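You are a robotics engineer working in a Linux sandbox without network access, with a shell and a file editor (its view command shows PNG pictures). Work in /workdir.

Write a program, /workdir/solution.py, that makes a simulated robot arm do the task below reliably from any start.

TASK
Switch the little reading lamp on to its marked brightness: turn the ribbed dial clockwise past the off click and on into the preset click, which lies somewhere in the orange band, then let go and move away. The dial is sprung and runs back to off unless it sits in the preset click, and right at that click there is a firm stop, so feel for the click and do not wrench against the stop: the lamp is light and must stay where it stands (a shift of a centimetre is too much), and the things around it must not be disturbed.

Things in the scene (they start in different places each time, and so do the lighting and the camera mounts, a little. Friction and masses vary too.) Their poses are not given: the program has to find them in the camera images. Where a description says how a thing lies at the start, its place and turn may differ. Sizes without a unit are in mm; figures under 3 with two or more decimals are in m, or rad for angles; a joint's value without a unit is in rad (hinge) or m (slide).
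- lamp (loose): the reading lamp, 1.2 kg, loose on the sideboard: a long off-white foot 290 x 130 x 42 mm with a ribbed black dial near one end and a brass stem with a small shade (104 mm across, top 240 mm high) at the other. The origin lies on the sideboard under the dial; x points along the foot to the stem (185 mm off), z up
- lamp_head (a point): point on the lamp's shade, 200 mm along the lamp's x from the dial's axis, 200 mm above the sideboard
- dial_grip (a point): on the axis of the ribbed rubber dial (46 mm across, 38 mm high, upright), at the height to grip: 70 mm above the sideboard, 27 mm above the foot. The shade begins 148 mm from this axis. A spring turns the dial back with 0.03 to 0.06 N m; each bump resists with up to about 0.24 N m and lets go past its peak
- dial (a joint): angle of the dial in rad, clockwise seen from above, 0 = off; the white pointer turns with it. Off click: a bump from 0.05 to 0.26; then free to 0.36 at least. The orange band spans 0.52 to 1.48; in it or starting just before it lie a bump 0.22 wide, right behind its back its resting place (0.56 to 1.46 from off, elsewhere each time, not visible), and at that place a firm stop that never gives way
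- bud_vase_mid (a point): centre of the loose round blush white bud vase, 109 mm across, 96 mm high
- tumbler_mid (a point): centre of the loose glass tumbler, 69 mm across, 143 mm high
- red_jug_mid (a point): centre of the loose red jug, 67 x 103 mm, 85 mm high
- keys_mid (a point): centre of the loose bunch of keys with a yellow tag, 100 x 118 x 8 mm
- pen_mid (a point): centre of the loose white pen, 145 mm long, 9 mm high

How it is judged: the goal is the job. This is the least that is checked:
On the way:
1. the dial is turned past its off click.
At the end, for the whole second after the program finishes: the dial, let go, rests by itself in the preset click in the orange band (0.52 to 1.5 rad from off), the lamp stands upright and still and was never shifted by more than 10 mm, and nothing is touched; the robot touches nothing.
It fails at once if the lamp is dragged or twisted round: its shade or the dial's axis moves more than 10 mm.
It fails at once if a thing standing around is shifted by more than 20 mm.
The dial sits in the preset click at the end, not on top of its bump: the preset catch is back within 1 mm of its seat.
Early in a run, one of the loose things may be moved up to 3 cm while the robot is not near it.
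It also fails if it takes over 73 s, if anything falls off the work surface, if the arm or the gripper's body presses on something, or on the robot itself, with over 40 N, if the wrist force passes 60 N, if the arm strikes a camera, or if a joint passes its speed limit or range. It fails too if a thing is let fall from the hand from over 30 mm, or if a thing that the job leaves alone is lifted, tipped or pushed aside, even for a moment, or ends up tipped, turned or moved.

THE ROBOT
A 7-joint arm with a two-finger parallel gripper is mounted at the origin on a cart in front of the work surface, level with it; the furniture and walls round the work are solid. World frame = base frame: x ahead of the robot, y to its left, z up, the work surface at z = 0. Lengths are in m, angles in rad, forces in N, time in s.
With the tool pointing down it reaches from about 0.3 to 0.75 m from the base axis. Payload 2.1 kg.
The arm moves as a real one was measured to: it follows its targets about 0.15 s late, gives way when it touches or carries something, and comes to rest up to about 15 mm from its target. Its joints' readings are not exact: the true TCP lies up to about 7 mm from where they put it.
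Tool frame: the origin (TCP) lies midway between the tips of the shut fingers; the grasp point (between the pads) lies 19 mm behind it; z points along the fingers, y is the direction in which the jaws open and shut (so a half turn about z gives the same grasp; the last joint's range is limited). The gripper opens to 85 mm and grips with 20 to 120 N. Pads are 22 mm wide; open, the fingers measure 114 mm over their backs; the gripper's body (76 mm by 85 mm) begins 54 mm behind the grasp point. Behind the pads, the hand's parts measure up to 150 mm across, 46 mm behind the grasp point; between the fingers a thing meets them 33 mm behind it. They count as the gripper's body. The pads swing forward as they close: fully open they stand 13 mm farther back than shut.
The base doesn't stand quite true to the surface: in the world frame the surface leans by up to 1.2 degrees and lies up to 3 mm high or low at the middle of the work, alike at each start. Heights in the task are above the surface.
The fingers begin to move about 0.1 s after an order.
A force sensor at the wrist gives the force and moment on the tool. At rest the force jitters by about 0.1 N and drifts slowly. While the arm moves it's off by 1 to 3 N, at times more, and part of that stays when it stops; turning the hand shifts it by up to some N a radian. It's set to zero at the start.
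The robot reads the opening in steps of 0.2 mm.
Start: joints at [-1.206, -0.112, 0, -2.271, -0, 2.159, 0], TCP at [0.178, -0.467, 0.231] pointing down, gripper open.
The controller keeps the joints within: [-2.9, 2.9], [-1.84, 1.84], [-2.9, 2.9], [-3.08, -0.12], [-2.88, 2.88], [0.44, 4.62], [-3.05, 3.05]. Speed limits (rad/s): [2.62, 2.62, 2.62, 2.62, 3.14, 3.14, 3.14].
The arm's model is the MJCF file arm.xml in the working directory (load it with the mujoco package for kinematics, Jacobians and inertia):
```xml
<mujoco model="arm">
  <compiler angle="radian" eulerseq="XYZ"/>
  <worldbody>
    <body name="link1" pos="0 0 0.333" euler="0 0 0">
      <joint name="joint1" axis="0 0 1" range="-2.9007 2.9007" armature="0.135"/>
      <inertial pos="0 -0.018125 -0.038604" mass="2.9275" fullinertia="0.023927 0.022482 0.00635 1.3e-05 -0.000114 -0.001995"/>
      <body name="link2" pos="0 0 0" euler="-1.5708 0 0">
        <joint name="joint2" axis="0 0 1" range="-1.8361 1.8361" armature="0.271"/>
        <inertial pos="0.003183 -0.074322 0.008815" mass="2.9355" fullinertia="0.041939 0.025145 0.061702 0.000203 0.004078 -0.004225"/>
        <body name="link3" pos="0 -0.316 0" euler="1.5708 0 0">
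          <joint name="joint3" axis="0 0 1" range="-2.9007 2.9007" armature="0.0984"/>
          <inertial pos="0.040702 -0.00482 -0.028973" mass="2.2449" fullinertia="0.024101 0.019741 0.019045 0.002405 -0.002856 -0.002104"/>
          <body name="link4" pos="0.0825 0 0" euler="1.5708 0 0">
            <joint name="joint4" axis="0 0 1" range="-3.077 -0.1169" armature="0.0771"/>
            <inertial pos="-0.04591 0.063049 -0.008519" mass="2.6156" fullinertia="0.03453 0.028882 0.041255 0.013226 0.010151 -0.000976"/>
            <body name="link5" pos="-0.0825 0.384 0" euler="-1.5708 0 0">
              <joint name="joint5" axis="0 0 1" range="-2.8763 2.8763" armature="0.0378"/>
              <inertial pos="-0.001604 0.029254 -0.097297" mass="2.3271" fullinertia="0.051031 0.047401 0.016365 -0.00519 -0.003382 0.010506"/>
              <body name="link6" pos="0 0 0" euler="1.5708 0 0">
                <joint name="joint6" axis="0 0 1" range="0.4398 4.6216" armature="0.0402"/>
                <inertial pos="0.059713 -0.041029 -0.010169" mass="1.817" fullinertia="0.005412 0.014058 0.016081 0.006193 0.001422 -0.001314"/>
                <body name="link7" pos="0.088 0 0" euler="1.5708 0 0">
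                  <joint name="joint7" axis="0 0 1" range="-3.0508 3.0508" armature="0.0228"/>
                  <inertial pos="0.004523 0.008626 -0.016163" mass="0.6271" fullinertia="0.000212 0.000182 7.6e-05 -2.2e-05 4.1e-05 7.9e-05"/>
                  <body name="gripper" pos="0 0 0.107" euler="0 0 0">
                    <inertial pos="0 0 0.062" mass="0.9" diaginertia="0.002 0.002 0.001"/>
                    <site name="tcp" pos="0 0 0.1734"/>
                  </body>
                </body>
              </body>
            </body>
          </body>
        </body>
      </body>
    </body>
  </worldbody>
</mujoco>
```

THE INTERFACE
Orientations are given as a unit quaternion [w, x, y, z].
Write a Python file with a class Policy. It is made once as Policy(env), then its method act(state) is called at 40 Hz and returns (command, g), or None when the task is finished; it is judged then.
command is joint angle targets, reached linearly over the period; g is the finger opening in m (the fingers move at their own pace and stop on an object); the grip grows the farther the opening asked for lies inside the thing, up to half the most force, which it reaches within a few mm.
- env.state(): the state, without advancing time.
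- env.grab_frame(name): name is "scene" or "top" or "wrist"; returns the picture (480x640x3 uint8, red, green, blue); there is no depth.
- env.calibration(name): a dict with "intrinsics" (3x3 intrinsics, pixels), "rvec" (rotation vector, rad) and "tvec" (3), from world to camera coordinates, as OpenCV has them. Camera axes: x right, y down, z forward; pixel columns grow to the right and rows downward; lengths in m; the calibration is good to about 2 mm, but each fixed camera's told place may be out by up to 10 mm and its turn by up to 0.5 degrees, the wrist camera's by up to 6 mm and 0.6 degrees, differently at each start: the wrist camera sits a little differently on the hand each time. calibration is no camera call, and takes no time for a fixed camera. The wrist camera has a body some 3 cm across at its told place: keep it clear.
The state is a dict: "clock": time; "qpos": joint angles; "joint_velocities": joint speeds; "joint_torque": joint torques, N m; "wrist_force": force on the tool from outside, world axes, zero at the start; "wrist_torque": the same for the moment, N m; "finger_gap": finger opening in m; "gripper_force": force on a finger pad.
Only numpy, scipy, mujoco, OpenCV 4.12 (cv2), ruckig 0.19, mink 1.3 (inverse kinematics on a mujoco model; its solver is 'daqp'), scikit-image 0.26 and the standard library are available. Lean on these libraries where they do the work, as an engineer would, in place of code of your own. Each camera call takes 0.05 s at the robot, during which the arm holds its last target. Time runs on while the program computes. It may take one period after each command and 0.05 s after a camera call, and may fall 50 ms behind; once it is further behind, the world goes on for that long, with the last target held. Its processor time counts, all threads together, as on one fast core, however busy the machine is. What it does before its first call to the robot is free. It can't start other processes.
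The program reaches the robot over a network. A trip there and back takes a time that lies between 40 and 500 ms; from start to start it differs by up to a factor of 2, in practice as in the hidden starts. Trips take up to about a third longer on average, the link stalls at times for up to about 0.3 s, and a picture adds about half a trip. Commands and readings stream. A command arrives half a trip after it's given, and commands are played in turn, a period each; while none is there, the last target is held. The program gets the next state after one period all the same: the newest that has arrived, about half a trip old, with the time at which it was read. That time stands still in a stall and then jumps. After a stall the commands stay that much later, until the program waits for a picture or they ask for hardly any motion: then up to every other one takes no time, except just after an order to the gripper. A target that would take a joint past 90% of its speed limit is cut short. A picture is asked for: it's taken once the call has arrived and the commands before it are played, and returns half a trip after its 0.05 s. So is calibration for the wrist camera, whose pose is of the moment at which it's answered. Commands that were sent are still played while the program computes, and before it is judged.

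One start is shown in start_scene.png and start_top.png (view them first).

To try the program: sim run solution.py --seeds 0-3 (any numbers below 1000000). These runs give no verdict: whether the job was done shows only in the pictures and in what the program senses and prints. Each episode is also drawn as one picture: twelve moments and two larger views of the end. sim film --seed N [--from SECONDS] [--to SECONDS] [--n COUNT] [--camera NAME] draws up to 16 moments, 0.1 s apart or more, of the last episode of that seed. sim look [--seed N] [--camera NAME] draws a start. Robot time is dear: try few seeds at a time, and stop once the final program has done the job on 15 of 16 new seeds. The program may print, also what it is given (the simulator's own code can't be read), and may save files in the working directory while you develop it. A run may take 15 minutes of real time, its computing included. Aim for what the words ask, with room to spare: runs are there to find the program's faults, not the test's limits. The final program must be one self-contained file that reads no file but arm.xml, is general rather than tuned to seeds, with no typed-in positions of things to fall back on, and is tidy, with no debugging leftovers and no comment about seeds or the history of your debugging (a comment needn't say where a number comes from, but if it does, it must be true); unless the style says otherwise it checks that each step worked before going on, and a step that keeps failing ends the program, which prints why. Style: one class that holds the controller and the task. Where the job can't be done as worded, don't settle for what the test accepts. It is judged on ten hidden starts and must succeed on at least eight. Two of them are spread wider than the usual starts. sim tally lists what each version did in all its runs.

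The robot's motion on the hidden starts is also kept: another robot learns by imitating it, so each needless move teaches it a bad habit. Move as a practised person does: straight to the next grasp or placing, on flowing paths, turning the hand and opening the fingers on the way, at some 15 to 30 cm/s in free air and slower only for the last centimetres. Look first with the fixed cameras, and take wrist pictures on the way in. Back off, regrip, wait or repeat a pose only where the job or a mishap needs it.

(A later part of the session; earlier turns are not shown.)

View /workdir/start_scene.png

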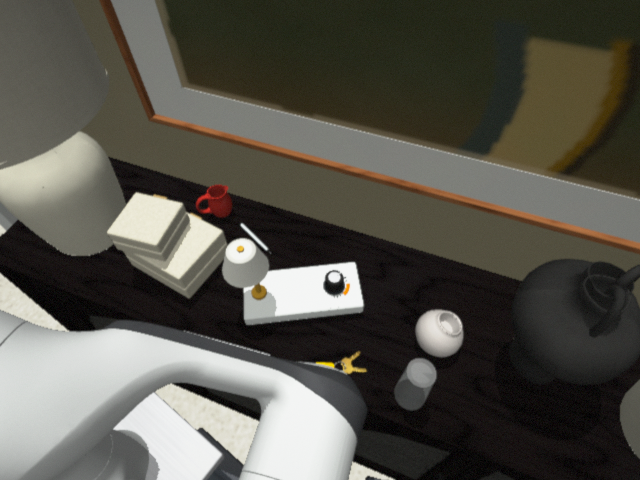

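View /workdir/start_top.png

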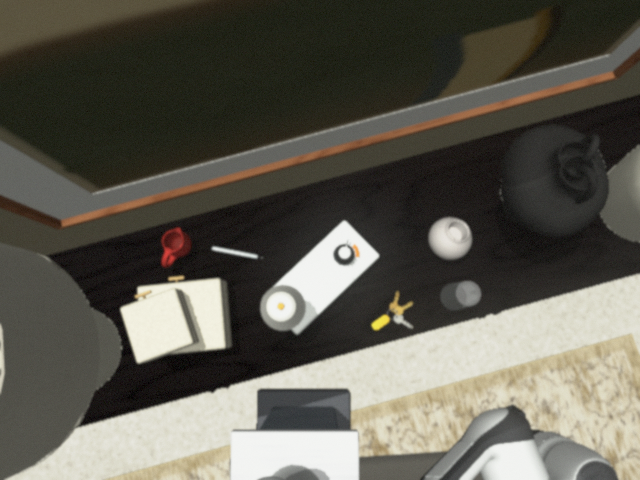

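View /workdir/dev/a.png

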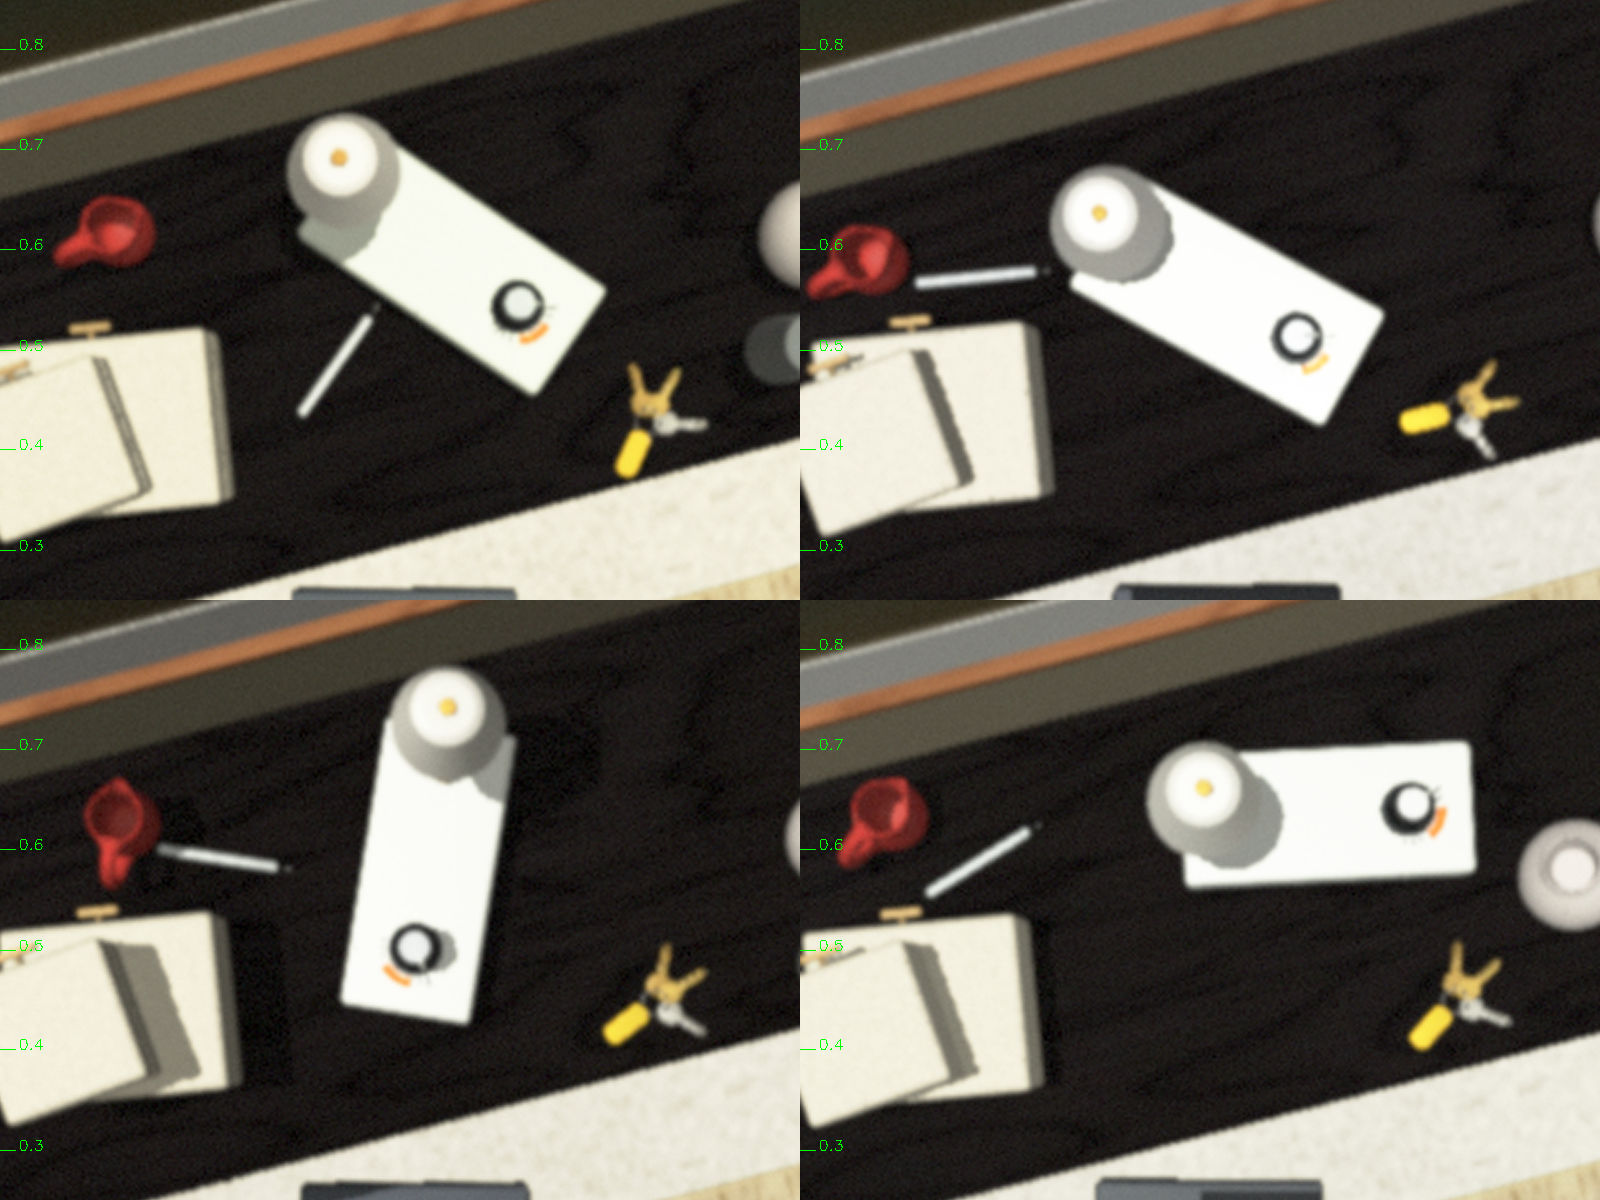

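```bash
cd /workdir; cat > dev/common.py <<'E'
import cv2, mink, mujoco, numpy as np, pickle, time
from scipy.spatial.transform import Rotation
def cam_of(c):
    return c['intrinsics'], cv2.Rodrigues(np.asarray(c['rvec']))[0], np.asarray(c['tvec'])
def find_lamp(img, cam):
    K,R,t=cam; s=0.003; x0,y0=0.2,-0.45
    H=K@np.c_[R[:,0],R[:,1],R[:,2]*0.05+t]@np.array([[s,0,x0],[0,s,y0],[0,0,1]])
    g=cv2.warpPerspective(cv2.cvtColor(img,cv2.COLOR_RGB2GRAY),H,(230,300),flags=cv2.WARP_INVERSE_MAP|cv2.INTER_LINEAR).astype(np.float32)
    a=np.arange(-16,17)*s; r=np.hypot(*np.meshgrid(a,a))
    T=np.where((r>0.016)&(r<0.025),0,1).astype(np.float32)
    m=cv2.matchTemplate(g,T,cv2.TM_CCOEFF_NORMED)
    _,v,_,(i,j)=cv2.minMaxLoc(m)
    return np.array([x0+(i+16)*s,y0+(j+16)*s]),v
E
cat dev/common.py > dev/hover.py; cat >> dev/hover.py <<'E'
class Policy:
    def __init__(s, env):
        s.env=env; s.m=mujoco.MjModel.from_xml_path('arm.xml'); s.c=mink.Configuration(s.m)
        s.ft=mink.FrameTask('tcp','site',1.0,0.5); s.pt=mink.PostureTask(s.m,[0,0,.02,0,0,0,0])
        s.log=[];s.pics=[];s.g=0.085;s.st=env.state(); s.c.update(s.st['qpos']); s.pt.set_target_from_configuration(s.c)
        s.gen=s.task()
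    def ik(s,p,yaw):
        R=Rotation.from_euler('xz',[np.pi,yaw]).as_matrix()
        s.ft.set_target(mink.SE3.from_rotation_and_translation(mink.SO3.from_matrix(R),p))
        for _ in range(3): s.c.integrate_inplace(mink.solve_ik(s.c,[s.ft,s.pt],1.0,'daqp',1e-6),1.0)
        return s.c.q.copy()
    def move(s,pts,y0,y1,T,wait=0):
        from scipy.interpolate import BPoly
        b=BPoly(np.array(pts)[:,None,:],[0,1]);n=int(T*40)
        for k in range(1,n+1+int(wait*40)):
            u=min(k/n,1);u=u**3*(10-15*u+6*u*u)
            yield s.ik(b(u),y0+(y1-y0)*u)
    def pic(s,n='wrist'):
        im=s.env.grab_frame(n); st=s.env.state(); s.pics.append((n,im,s.env.calibration(n),st)); return im
    def task(s):
        im=s.pic('top'); d,v=find_lamp(im,cam_of(s.env.calibration('top'))); print(d,v)
        p0=s.c.get_transform_frame_to_world('tcp','site').translation(); yaw=np.arctan2(d[1],d[0])+0.5
        P=lambda z,dx=0,dy=0:np.r_[d+[dx,dy],z]
        yield from s.move([p0,(p0+P(.5))/2,P(.40),P(.17)],-1.206,yaw,3.5,0.8); s.pic()
        yield from s.move([P(.17),P(.105)],yaw,yaw,1,.8); s.pic()
        for dx,dy in((.003,0),(.006,0),(.006,.003),(.006,.006)):
            yield from s.move([P(.105,dx,dy)]*2,yaw,yaw,.05,.6)
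        s.g=0.056
        yield from s.move([P(.105,dx,dy),P(.115)],yaw,yaw,.5,.5); s.pic()
        yield from s.move([P(.115)]*2,yaw,yaw-1.2,4,.6); s.pic()
        s.g=0.046
        yield from s.move([P(.115)]*2,yaw-1.2,yaw-1.2,.5); s.pic()
        pickle.dump((s.log,s.pics),open(f'data/hover_{int(time.time()*1000)}.pkl','wb'))
    def act(s,st):
        s.st=st; q=next(s.gen,None)
        if q is None: return None
        s.log.append((st,q,s.g)); return q,s.g
E
python - <<'E'
import sys;sys.path.insert(0,'dev')
from common import *
import glob
for f in sorted(glob.glob('data/probe*')):
    d=pickle.load(open(f,'rb'));print(find_lamp(d['top'],cam_of(d['top_c'])))
E
```

```text
(array([ 0.545, -0.117]), 0.8125241994857788)
(array([ 0.512, -0.096]), 0.8838860392570496)
(array([ 0.503, -0.015]), 0.8004698157310486)
(array([ 0.641, -0.21 ]), 0.7494618892669678)
```

```bash
cd /workdir; sim run dev/hover.py --seeds 0-1; python -c "import matplotlib; print(matplotlib.__version__)"; ls data pics
```

```text
seed 0: ran (18.25 s)
  peaks (forces smoothed over 0.04 s; joint_speed as a share of its limit): {'wrist_N': 0.77, 'joint_speed': 0.24}
  printed:
    [ 0.641 -0.21 ] 0.7494618892669678
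seed 1: ran (18.13 s, 0.05 s of it while the program computed)
  peaks (forces smoothed over 0.04 s; joint_speed as a share of its limit): {'wrist_N': 0.75, 'joint_speed': 0.28}
  printed:
    [ 0.545 -0.117] 0.8125241994857788
seed 0 drawn, picture: /workdir/pics/film_6_0.png
seed 1 drawn, picture: /workdir/pics/film_6_1.png
2 run
data:
hover_1799215751906.pkl
hover_1799215752767.pkl
probe_1799215533844.pkl
probe_1799215533920.pkl
probe_1799215534403.pkl
probe_1799215535322.pkl

pics:
film_6_0.png
film_6_1.png
look_1.png
look_10.png
look_11.png
look_12.png
look_2.png
look_3.png
look_4.png
look_5.png
look_6.png
look_7.png
look_8.png
look_9.png
Traceback (most recent call last):
  File "<string>", line 1, in <module>
    import matplotlib; print(matplotlib.__version__)
    ^^^^^^^^^^^^^^^^^
ModuleNotFoundError: No module named 'matplotlib'
```

```bash
cd /workdir; cat > dev/plot.py <<'E'
import cv2,numpy as np
COL=[(200,0,0),(0,150,0),(0,0,220),(0,150,200),(180,0,180),(150,150,0),(0,0,0)]
def panel(series,title='',w=800,h=260,ylim=None):
    im=np.full((h,w,3),255,np.uint8)
    xs=np.concatenate([np.asarray(s[0]) for s in series]);ys=np.concatenate([np.asarray(s[1]) for s in series])
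    x0,x1=xs.min(),xs.max()+1e-9;y0,y1=ylim or (ys.min(),ys.max()+1e-9)
    X=lambda x:60+(np.asarray(x)-x0)/(x1-x0)*(w-70);Y=lambda y:h-20-(np.asarray(y)-y0)/(y1-y0)*(h-40)
    def ticks(a,b,n):
        s=10**np.floor(np.log10((b-a)/n));s*=min(k for k in(1,2,5,10) if (b-a)/(s*k)<=n)
        return np.arange(np.ceil(a/s)*s,b,s)
    for y in ticks(y0,y1,9):
        cv2.line(im,(60,int(Y(y))),(w,int(Y(y))),(225,)*3);cv2.putText(im,f'{round(y,6):.4g}',(2,int(Y(y))+4),0,.4,0)
    for x in ticks(x0,x1,18):
        cv2.line(im,(int(X(x)),0),(int(X(x)),h-20),(225,)*3);cv2.putText(im,f'{round(x,6):.4g}',(int(X(x))-10,h-5),0,.4,0)
    for i,s in enumerate(series):
        cv2.polylines(im,[np.c_[X(s[0]),Y(s[1])].astype(np.int32)],False,COL[i%7],1,cv2.LINE_AA)
    cv2.putText(im,title,(70,14),0,.5,0);return im
def grid(ps,n):
    while len(ps)%n: ps.append(np.full_like(ps[0],255))
    return np.vstack([np.hstack(ps[i:i+n]) for i in range(0,len(ps),n)])
import mujoco
M=mujoco.MjModel.from_xml_path('/workdir/arm.xml');D=mujoco.MjData(M)
def fk(q):
    D.qpos[:]=q;mujoco.mj_kinematics(M,D);return D.site_xpos[0].copy(),D.site_xmat[0].reshape(3,3).copy()
E
cat > dev/m3.py <<'E'
import sys;sys.path.insert(0,'dev')
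from plot import *
import pickle,glob
ps=[];rows=[]
for f in sorted(glob.glob('data/hover*')):
    log,pics=pickle.load(open(f,'rb'))
    rows.append([p[1][...,::-1] for p in pics[1:]])
    t=np.array([l[0]['clock'] for l in log]);q=np.array([l[0]['qpos'] for l in log]);c=np.array([l[1] for l in log])
    P=np.array([fk(x)[0] for x in q]);C=np.array([fk(x)[0] for x in c])
    F=np.array([l[0]['wrist_force'] for l in log]);T=np.array([l[0]['wrist_torque'] for l in log])
    ps.append([panel([(t,(q-c)[:,i]) for i in range(7)],'q-c',ylim=(-.08,.08)),panel([(t,1e3*(P-C)[:,i]) for i in range(3)],'P-C',ylim=(-20,20)),panel([(t,1e3*(P-P[-1])[:,i]) for i in range(3)]+[(t,1e3*(C-P[-1])[:,i]) for i in range(3)],'P',ylim=(-20,20)),panel([(t,F[:,i]) for i in range(3)],'F'),panel([(t,T[:,i]) for i in range(3)],'T')])
cv2.imwrite('dev/a.png',np.hstack([np.vstack(p) for p in ps]))
cv2.imwrite('dev/b.png',grid([rows[0][0],rows[0][1],rows[0][2],rows[1][0],rows[1][1],rows[1][4]],3))
E
python dev/m3.py
```

View /workdir/dev/a.png

View /workdir/dev/b.png

View /workdir/pics/film_6_0.png

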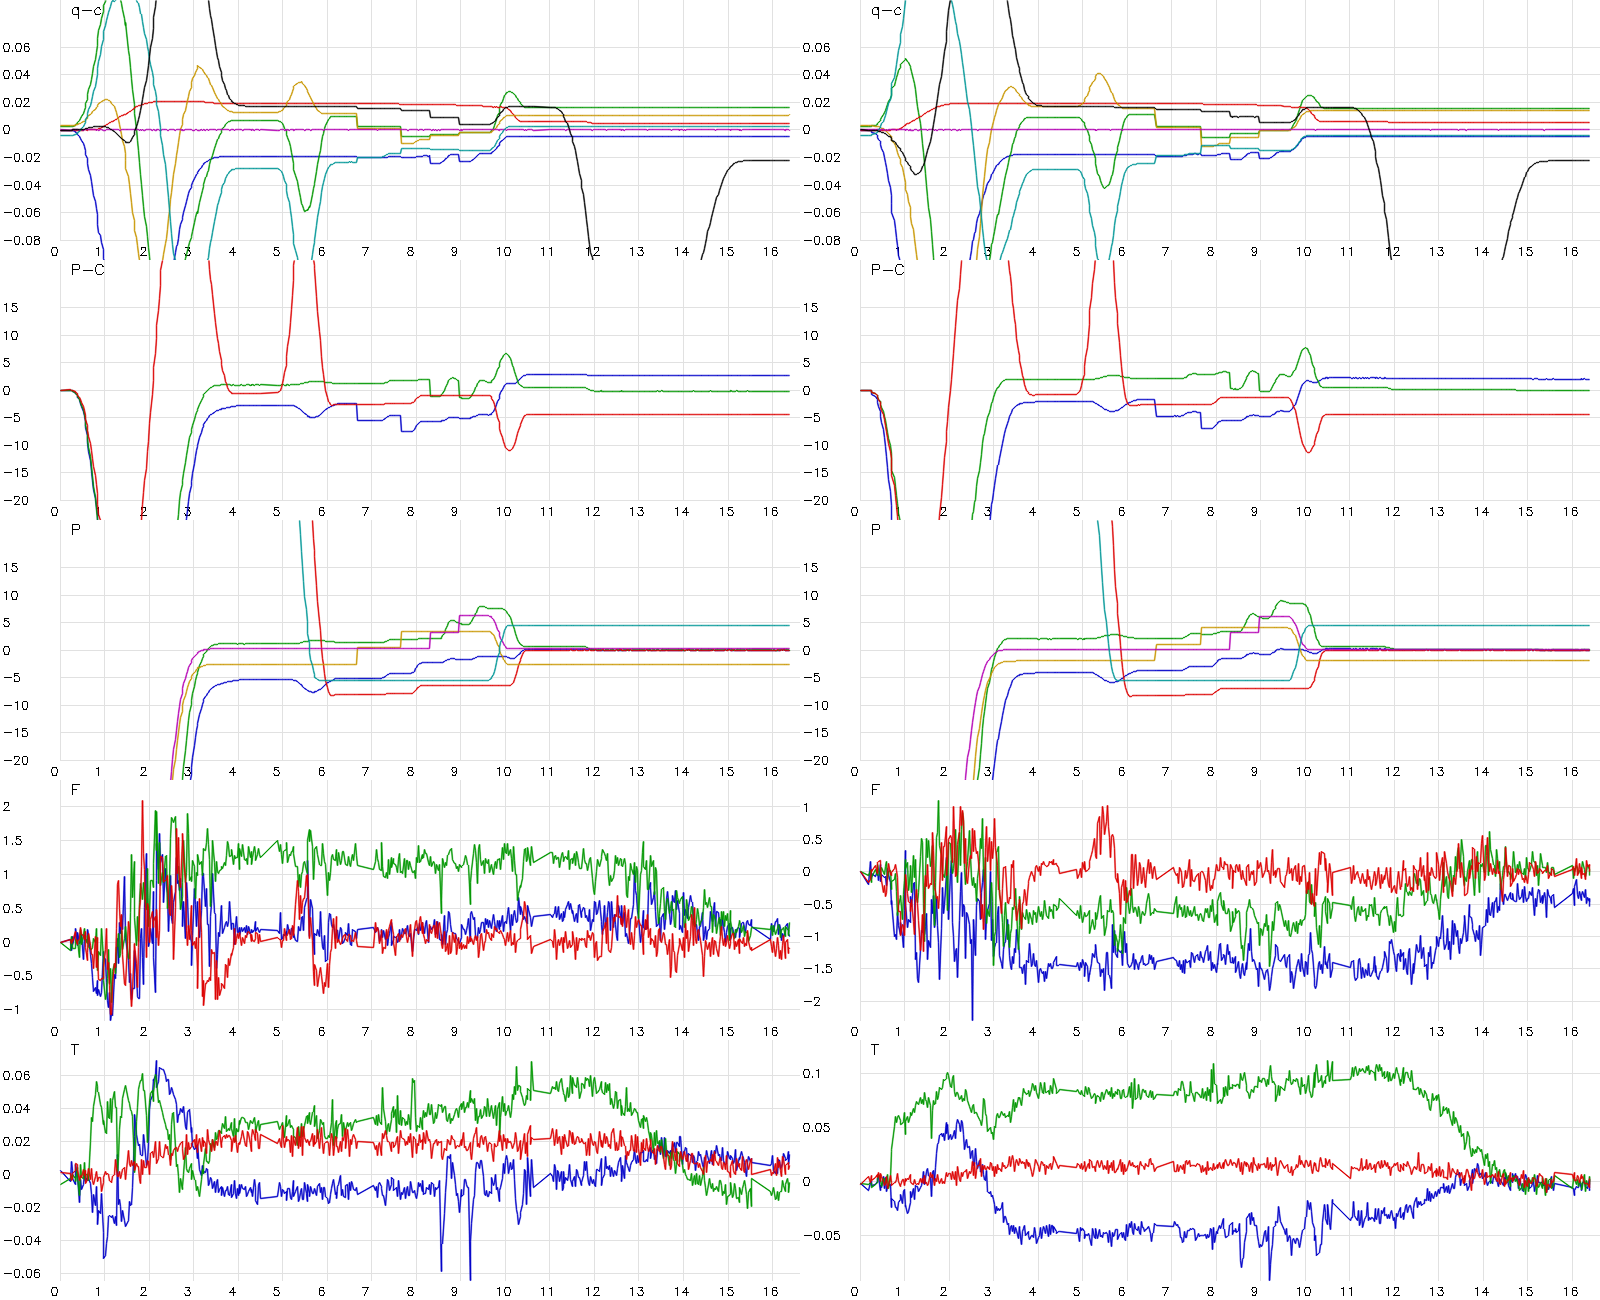

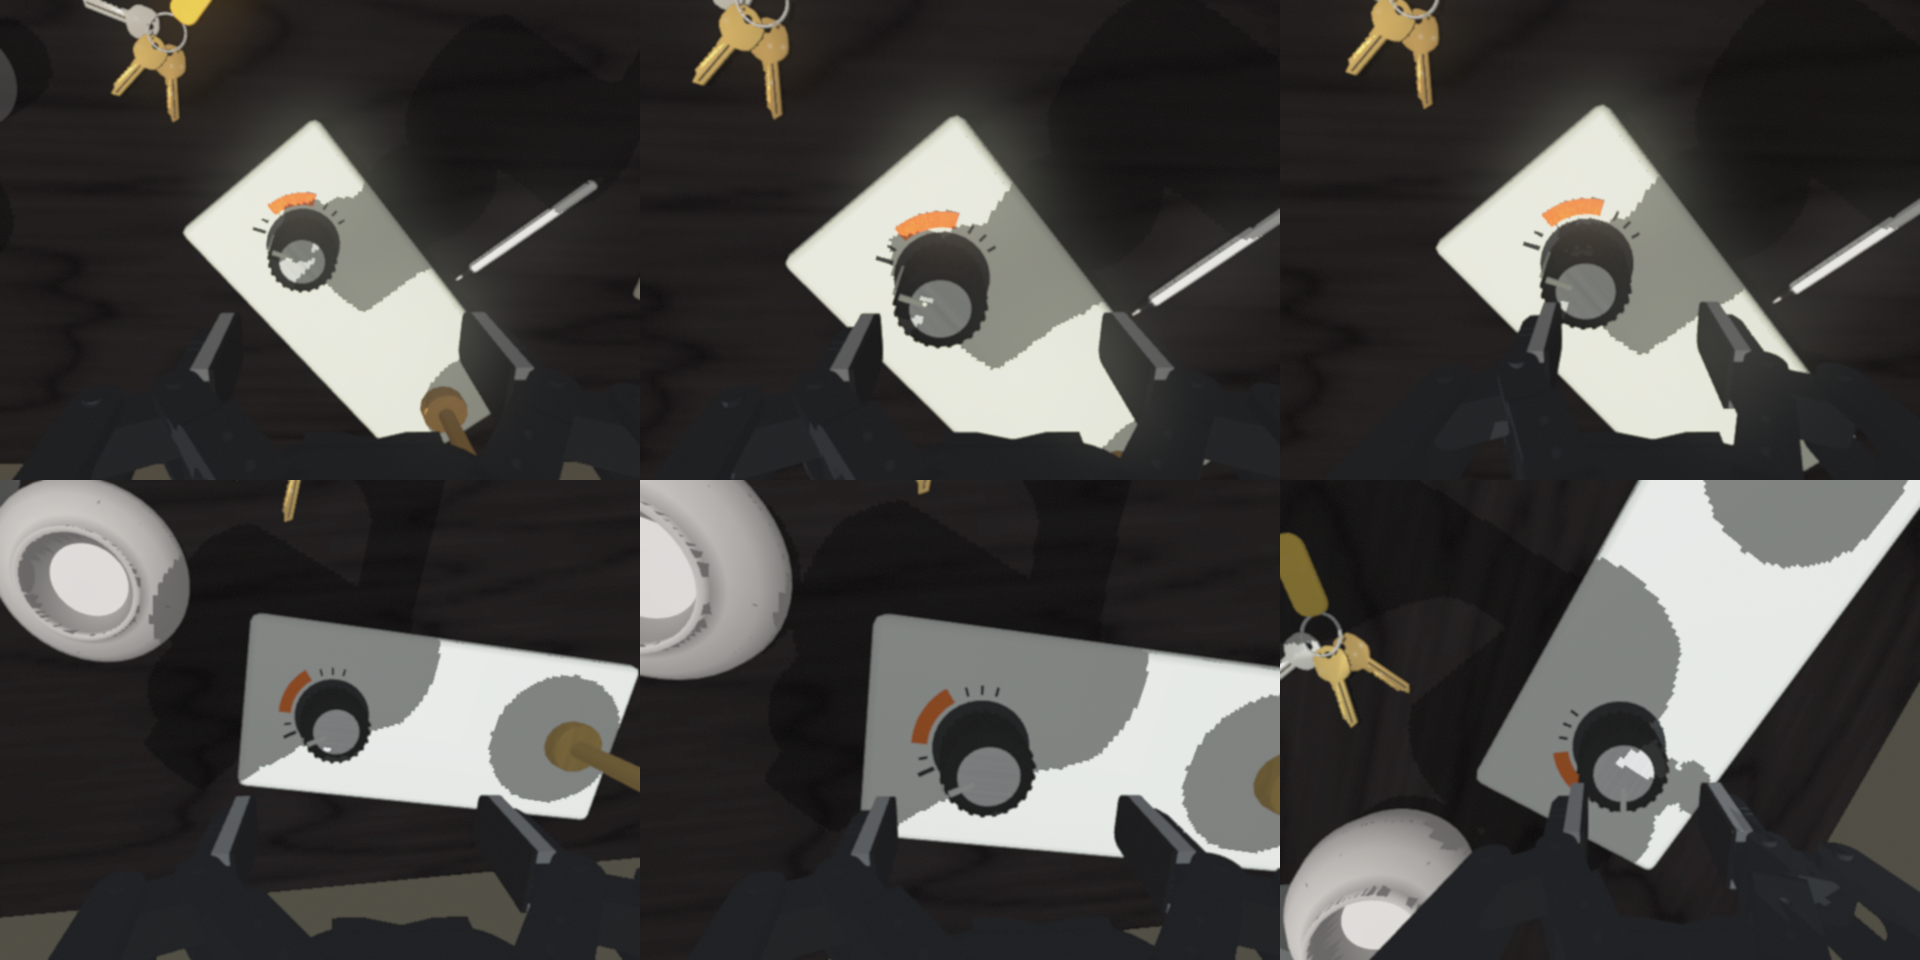

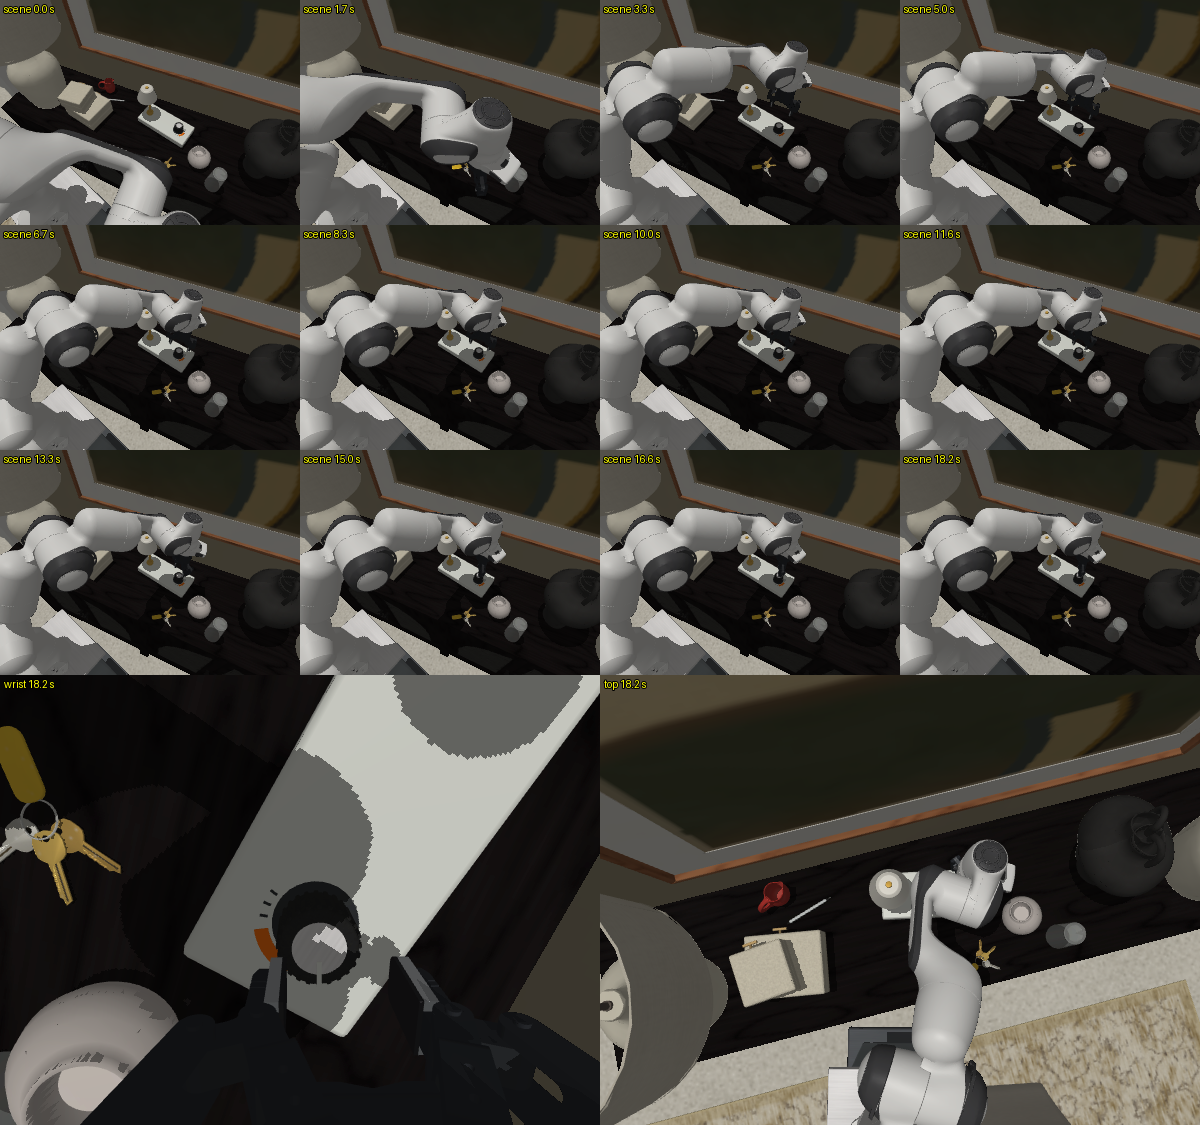

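```bash
cd /workdir; cat > dev/m4.py <<'E'
import sys;sys.path.insert(0,'dev')
from plot import *
import pickle,glob
ims=[]
for f in sorted(glob.glob('data/hover*')):
    log,pics=pickle.load(open(f,'rb'))
    n,im,c,st=pics[2]
    R=cv2.Rodrigues(c['rvec'])[0];p,Rt=fk(st['qpos'])
    for y in(-1,1):
      for z in (-.013,-.0505):
        X=c['intrinsics']@(R@(p+Rt@np.array([-.011,y*.0427,z]))+c['tvec']);print(X/X[2],X[2])
    ims.append(cv2.resize(im[190:410,180:580,::-1],None,fx=4,fy=4,interpolation=cv2.INTER_CUBIC))
    print([p[3]['finger_gap'] for p in pics])
a=np.vstack(ims);a=(255*(a/255)**.7).astype(np.uint8)
cv2.imwrite('dev/a.png',a)
E
python dev/m4.py
```

View /workdir/dev/a.png

```text
[475.38904202 299.46639432   1.        ] 0.14258151387117463
[526.91956037 357.46277237   1.        ] 0.10672512102599321
[252.5912295  299.44674745   1.        ] 0.14253427750594277
[229.25813575 357.46220229   1.        ] 0.1066778846607614
[0.085332, 0.08502, 0.08502, 0.056004, 0.056004, 0.04602]
[475.41592302 299.47653597   1.        ] 0.14258034942190564
[526.95423673 357.47812362   1.        ] 0.1067240700220557
[252.61688766 299.45749743   1.        ] 0.1425343223840407
[229.2909455  357.47771112   1.        ] 0.10667804298419073
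[0.085332, 0.08502, 0.08502, 0.056004, 0.056004, 0.04602]
```

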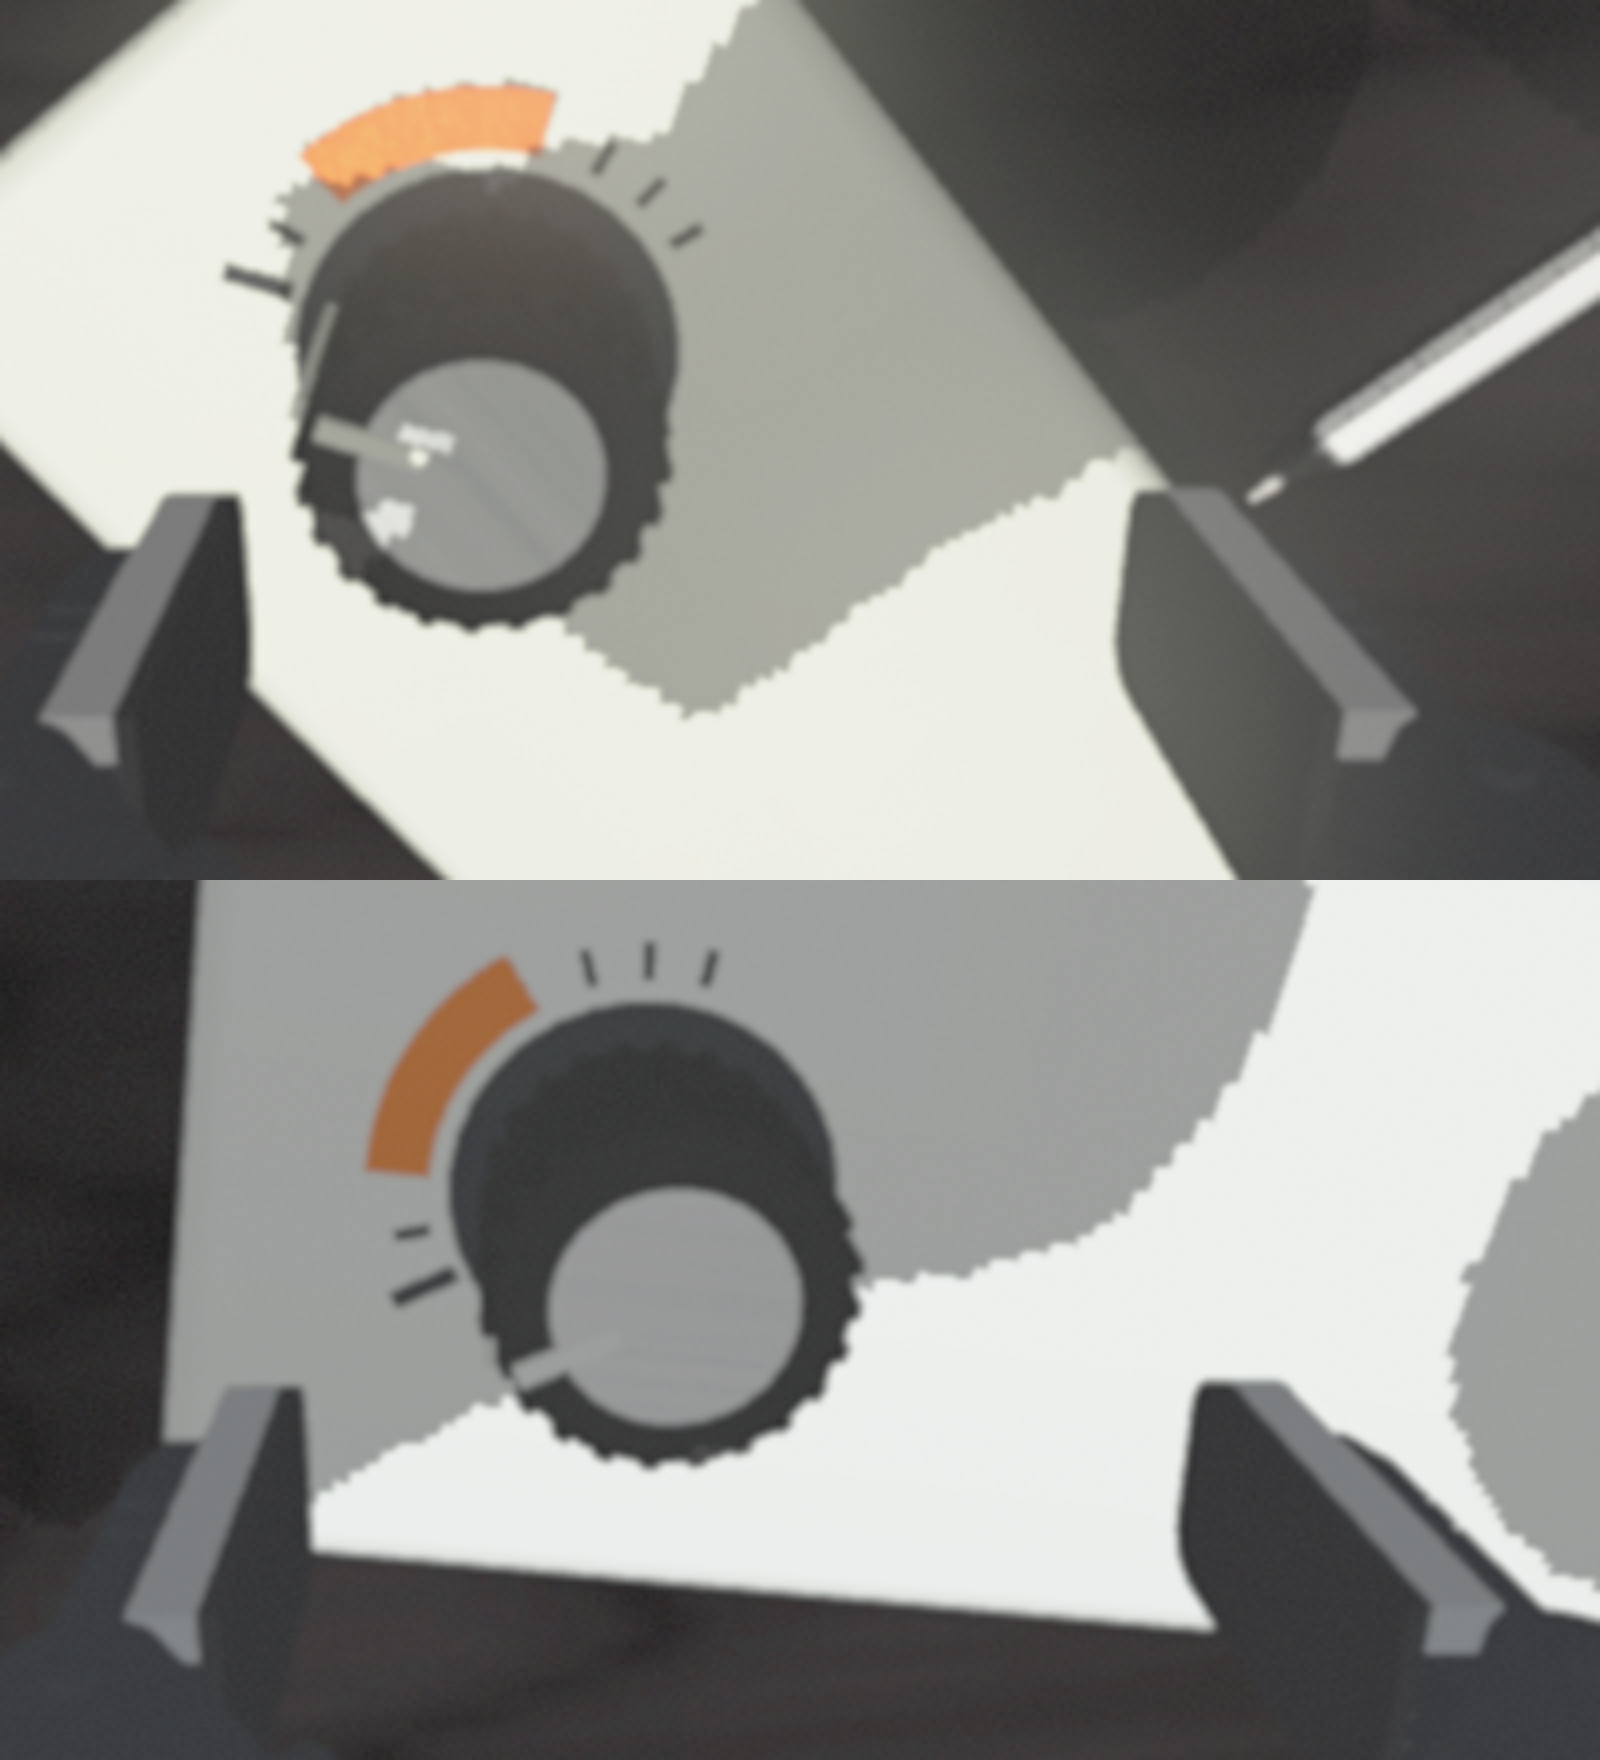

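```bash
cd /workdir; cat > dev/cal.py <<'E'
import sys;sys.path.insert(0,'dev')
from plot import *
import pickle,glob
from scipy.optimize import least_squares
from scipy.spatial.transform import Rotation as Rot
from scipy.ndimage import map_coordinates,gaussian_filter
runs=[pickle.load(open(f,'rb'))[1] for f in sorted(glob.glob('data/hover*'))]
c=runs[0][2][2];K=c['intrinsics'];R=cv2.Rodrigues(c['rvec'])[0];p,Rt=fk(runs[0][2][3]['qpos'])
Rc=Rt.T@R.T;pc=Rt.T@(-R.T@c['tvec']-p);print(pc)
def proj(X,d):
    Y=(X-pc-d[:3])@(Rc@Rot.from_rotvec(d[3:]).as_matrix());return (Y@K.T)[:,:2]/Y[:,2:]
def capedge(im,u,v,r):
    g=gaussian_filter(im.astype(float).mean(2),.6);P=[]
    for a in np.arange(0,6.28,.1):
        rr=np.arange(r-6,r+6,.1);x=u+rr*np.cos(a);y=v+rr*np.sin(a)*.95
        I=map_coordinates(g,[y,x],order=3);k=np.argmin(np.gradient(I));P.append((x[k],y[k]))
    P=np.array(P,np.float32)
    for it in range(4):
        (cx,cy),(A,B),an=cv2.fitEllipse(P);an=np.radians(an);Q=(P-[cx,cy])@np.array([[np.cos(an),-np.sin(an)],[np.sin(an),np.cos(an)]])
        e=np.abs(np.hypot(Q[:,0]/A*2,Q[:,1]/B*2)-1)*r;P=P[e<max(.35,np.percentile(e,88))]
    return P
guess=[[(302,261,23),(300,308,31),(305,291,30),None,None],[(336,251,23),(348,296,32),None,None,(343,294,30)]]
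E=[]
for r,pics in enumerate(runs):
    for i in range(5):
        im=pics[i+1][1];g=im.astype(np.float32).mean(2);rad=[23,31,30,30,30][i]
        a=np.arange(-45,46);rr=np.hypot(*np.meshgrid(a,a));T=(rr<rad).astype(np.float32)
        m=cv2.matchTemplate(np.log(g[180:400,200:460]+10),T,cv2.TM_CCOEFF_NORMED,mask=(rr<rad*1.35).astype(np.float32));_,v,_,(u,w)=cv2.minMaxLoc(m)
        P=capedge(im,u+245,w+225,rad);print(r,i,v,P.mean(0),len(P));E.append((r,fk(pics[i+1][3]['qpos']),P))
z=lambda L,o=0:np.array([(180+x/4-.375,190+(y-o)/4-.375) for x,y in L])
# tip outer, tip inner, base outer, base inner, tab inner ; left then right
pts=[z([(165,496),(216,496),(39,718),(114,717),(118,765),(1217,489),(1170,488),(1419,712),(1345,711),(1337,759)]),
     z([(228,507),(279,507),(123,738),(198,738),(201,785),(1282,503),(1232,503),(1506,727),(1432,727),(1424,775)])]
rub=[z([(241,505),(251,630),(1132,500),(1117,630)]),z([(303,520),(311,620),(1195,520),(1179,630)])]
def model(m):
    x,yi,yo,zt,zb,xt=m
    L=np.array([(x,yo,zt),(x,yi,zt),(x,yo,zb),(x,yi,zb),(xt,yi,zb)]);return np.r_[L,L*[1,-1,1]]
def res(v):
    rad=v[0];m=v[1:7];out=[]
    for r in range(2):
        d=v[7+9*r:13+9*r];C=v[13+9*r:16+9*r]
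        Rd=Rc@Rot.from_rotvec(d[3:]).as_matrix()
        for rr,(p,Rt),P in E:
            if rr!=r: continue
            o=p+Rt@(pc+d[:3]);ray=np.c_[P,np.ones(len(P))]@np.linalg.inv(K).T@(Rt@Rd).T
            X=o+ray*((C[2]-o[2])/ray[:,2])[:,None];out.append((np.hypot(*(X-C)[:,:2].T)-rad)/.0004/2)
        out.append((proj(model(m),d)-pts[r]).ravel()/.5)
        for s,Q in((1,rub[r][:2]),(-1,rub[r][2:])):
            a,b=proj(np.array([(-.005,s*.0425,m[3]),(.008,s*.0425,m[3])]),d);n=np.array([(b-a)[1],-(b-a)[0]]);n/=np.linalg.norm(n);out.append((Q-a)@n/.5)
        out+= [d[:3]/.004,d[3:]/.006]
    out.append([(m[3]+.013)/.0005])
    return np.concatenate(out)
v0=np.r_[.016,-.007,.044,.05,-.013,-.05,0,np.zeros(6),.545,-.117,.08,np.zeros(6),.641,-.21,.08]
s=least_squares(res,v0,x_scale=1e-3);np.set_printoptions(precision=2,suppress=True)
sd=np.sqrt(np.diag(np.linalg.inv(s.jac.T@s.jac)))
print(s.cost,len(s.fun));
for a,b in((0,7),(7,16),(16,25)):print(s.x[a:b]*1e3,'+-',sd[a:b]*1e3)
for r in range(2):print((proj(model(s.x[1:7]),s.x[7+9*r:13+9*r])-pts[r]).ravel())
E
python dev/cal.py
```

```text
[-0.07425503  0.01610877 -0.14271252]
0 0 inf [342.65344 356.21652] 37
0 1 0.8264525532722473 [304.2381 308.22  ] 55
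0 2 0.8299418687820435 [307.52222 289.29404] 58
0 3 0.708812415599823 [329.77765 321.4588 ] 61
0 4 0.7105461359024048 [330.23105 321.22058] 60
1 0 0.8957450985908508 [336.62897 250.36935] 60
1 1 0.8725491762161255 [350.21368 294.8599 ] 59
1 2 0.8762859106063843 [352.14178 280.85208] 63
1 3 0.8645332455635071 [341.7356  295.87823] 55
1 4 0.8658479452133179 [340.14816 295.13983] 55
4965.175651046484 624
[ 12.26  14.28  43.58  49.05 -12.03 -51.17  19.05] +- [0.1  0.39 0.09 0.11 0.49 0.51 0.39]
[  49.72  -11.8   -10.37  244.56  -46.68   13.29  532.9  -116.86  251.46] +- [0.34 0.34 0.55 1.74 2.34 1.12 0.43 0.26 1.02]
[  30.39   -1.33   -3.82   92.73  -12.69   15.53  639.94 -216.52  128.01] +- [0.57 0.3  0.55 2.32 1.99 1.22 0.12 0.09 1.14]
[ 4.15  9.65  5.31  9.52 -6.19 -8.06 -5.97 -7.9  -6.34 -3.4  -2.23  9.12
 -5.21  9.51  2.52 -8.1   0.5  -7.76  2.39 -2.64]
[ 2.46  2.31  3.82  2.12 -2.56  0.86 -2.1   0.64 -1.68  3.99 -6.17 -0.13
 -7.99  0.06 -0.26 -0.49 -1.37 -0.26 -1.04  3.02]
```

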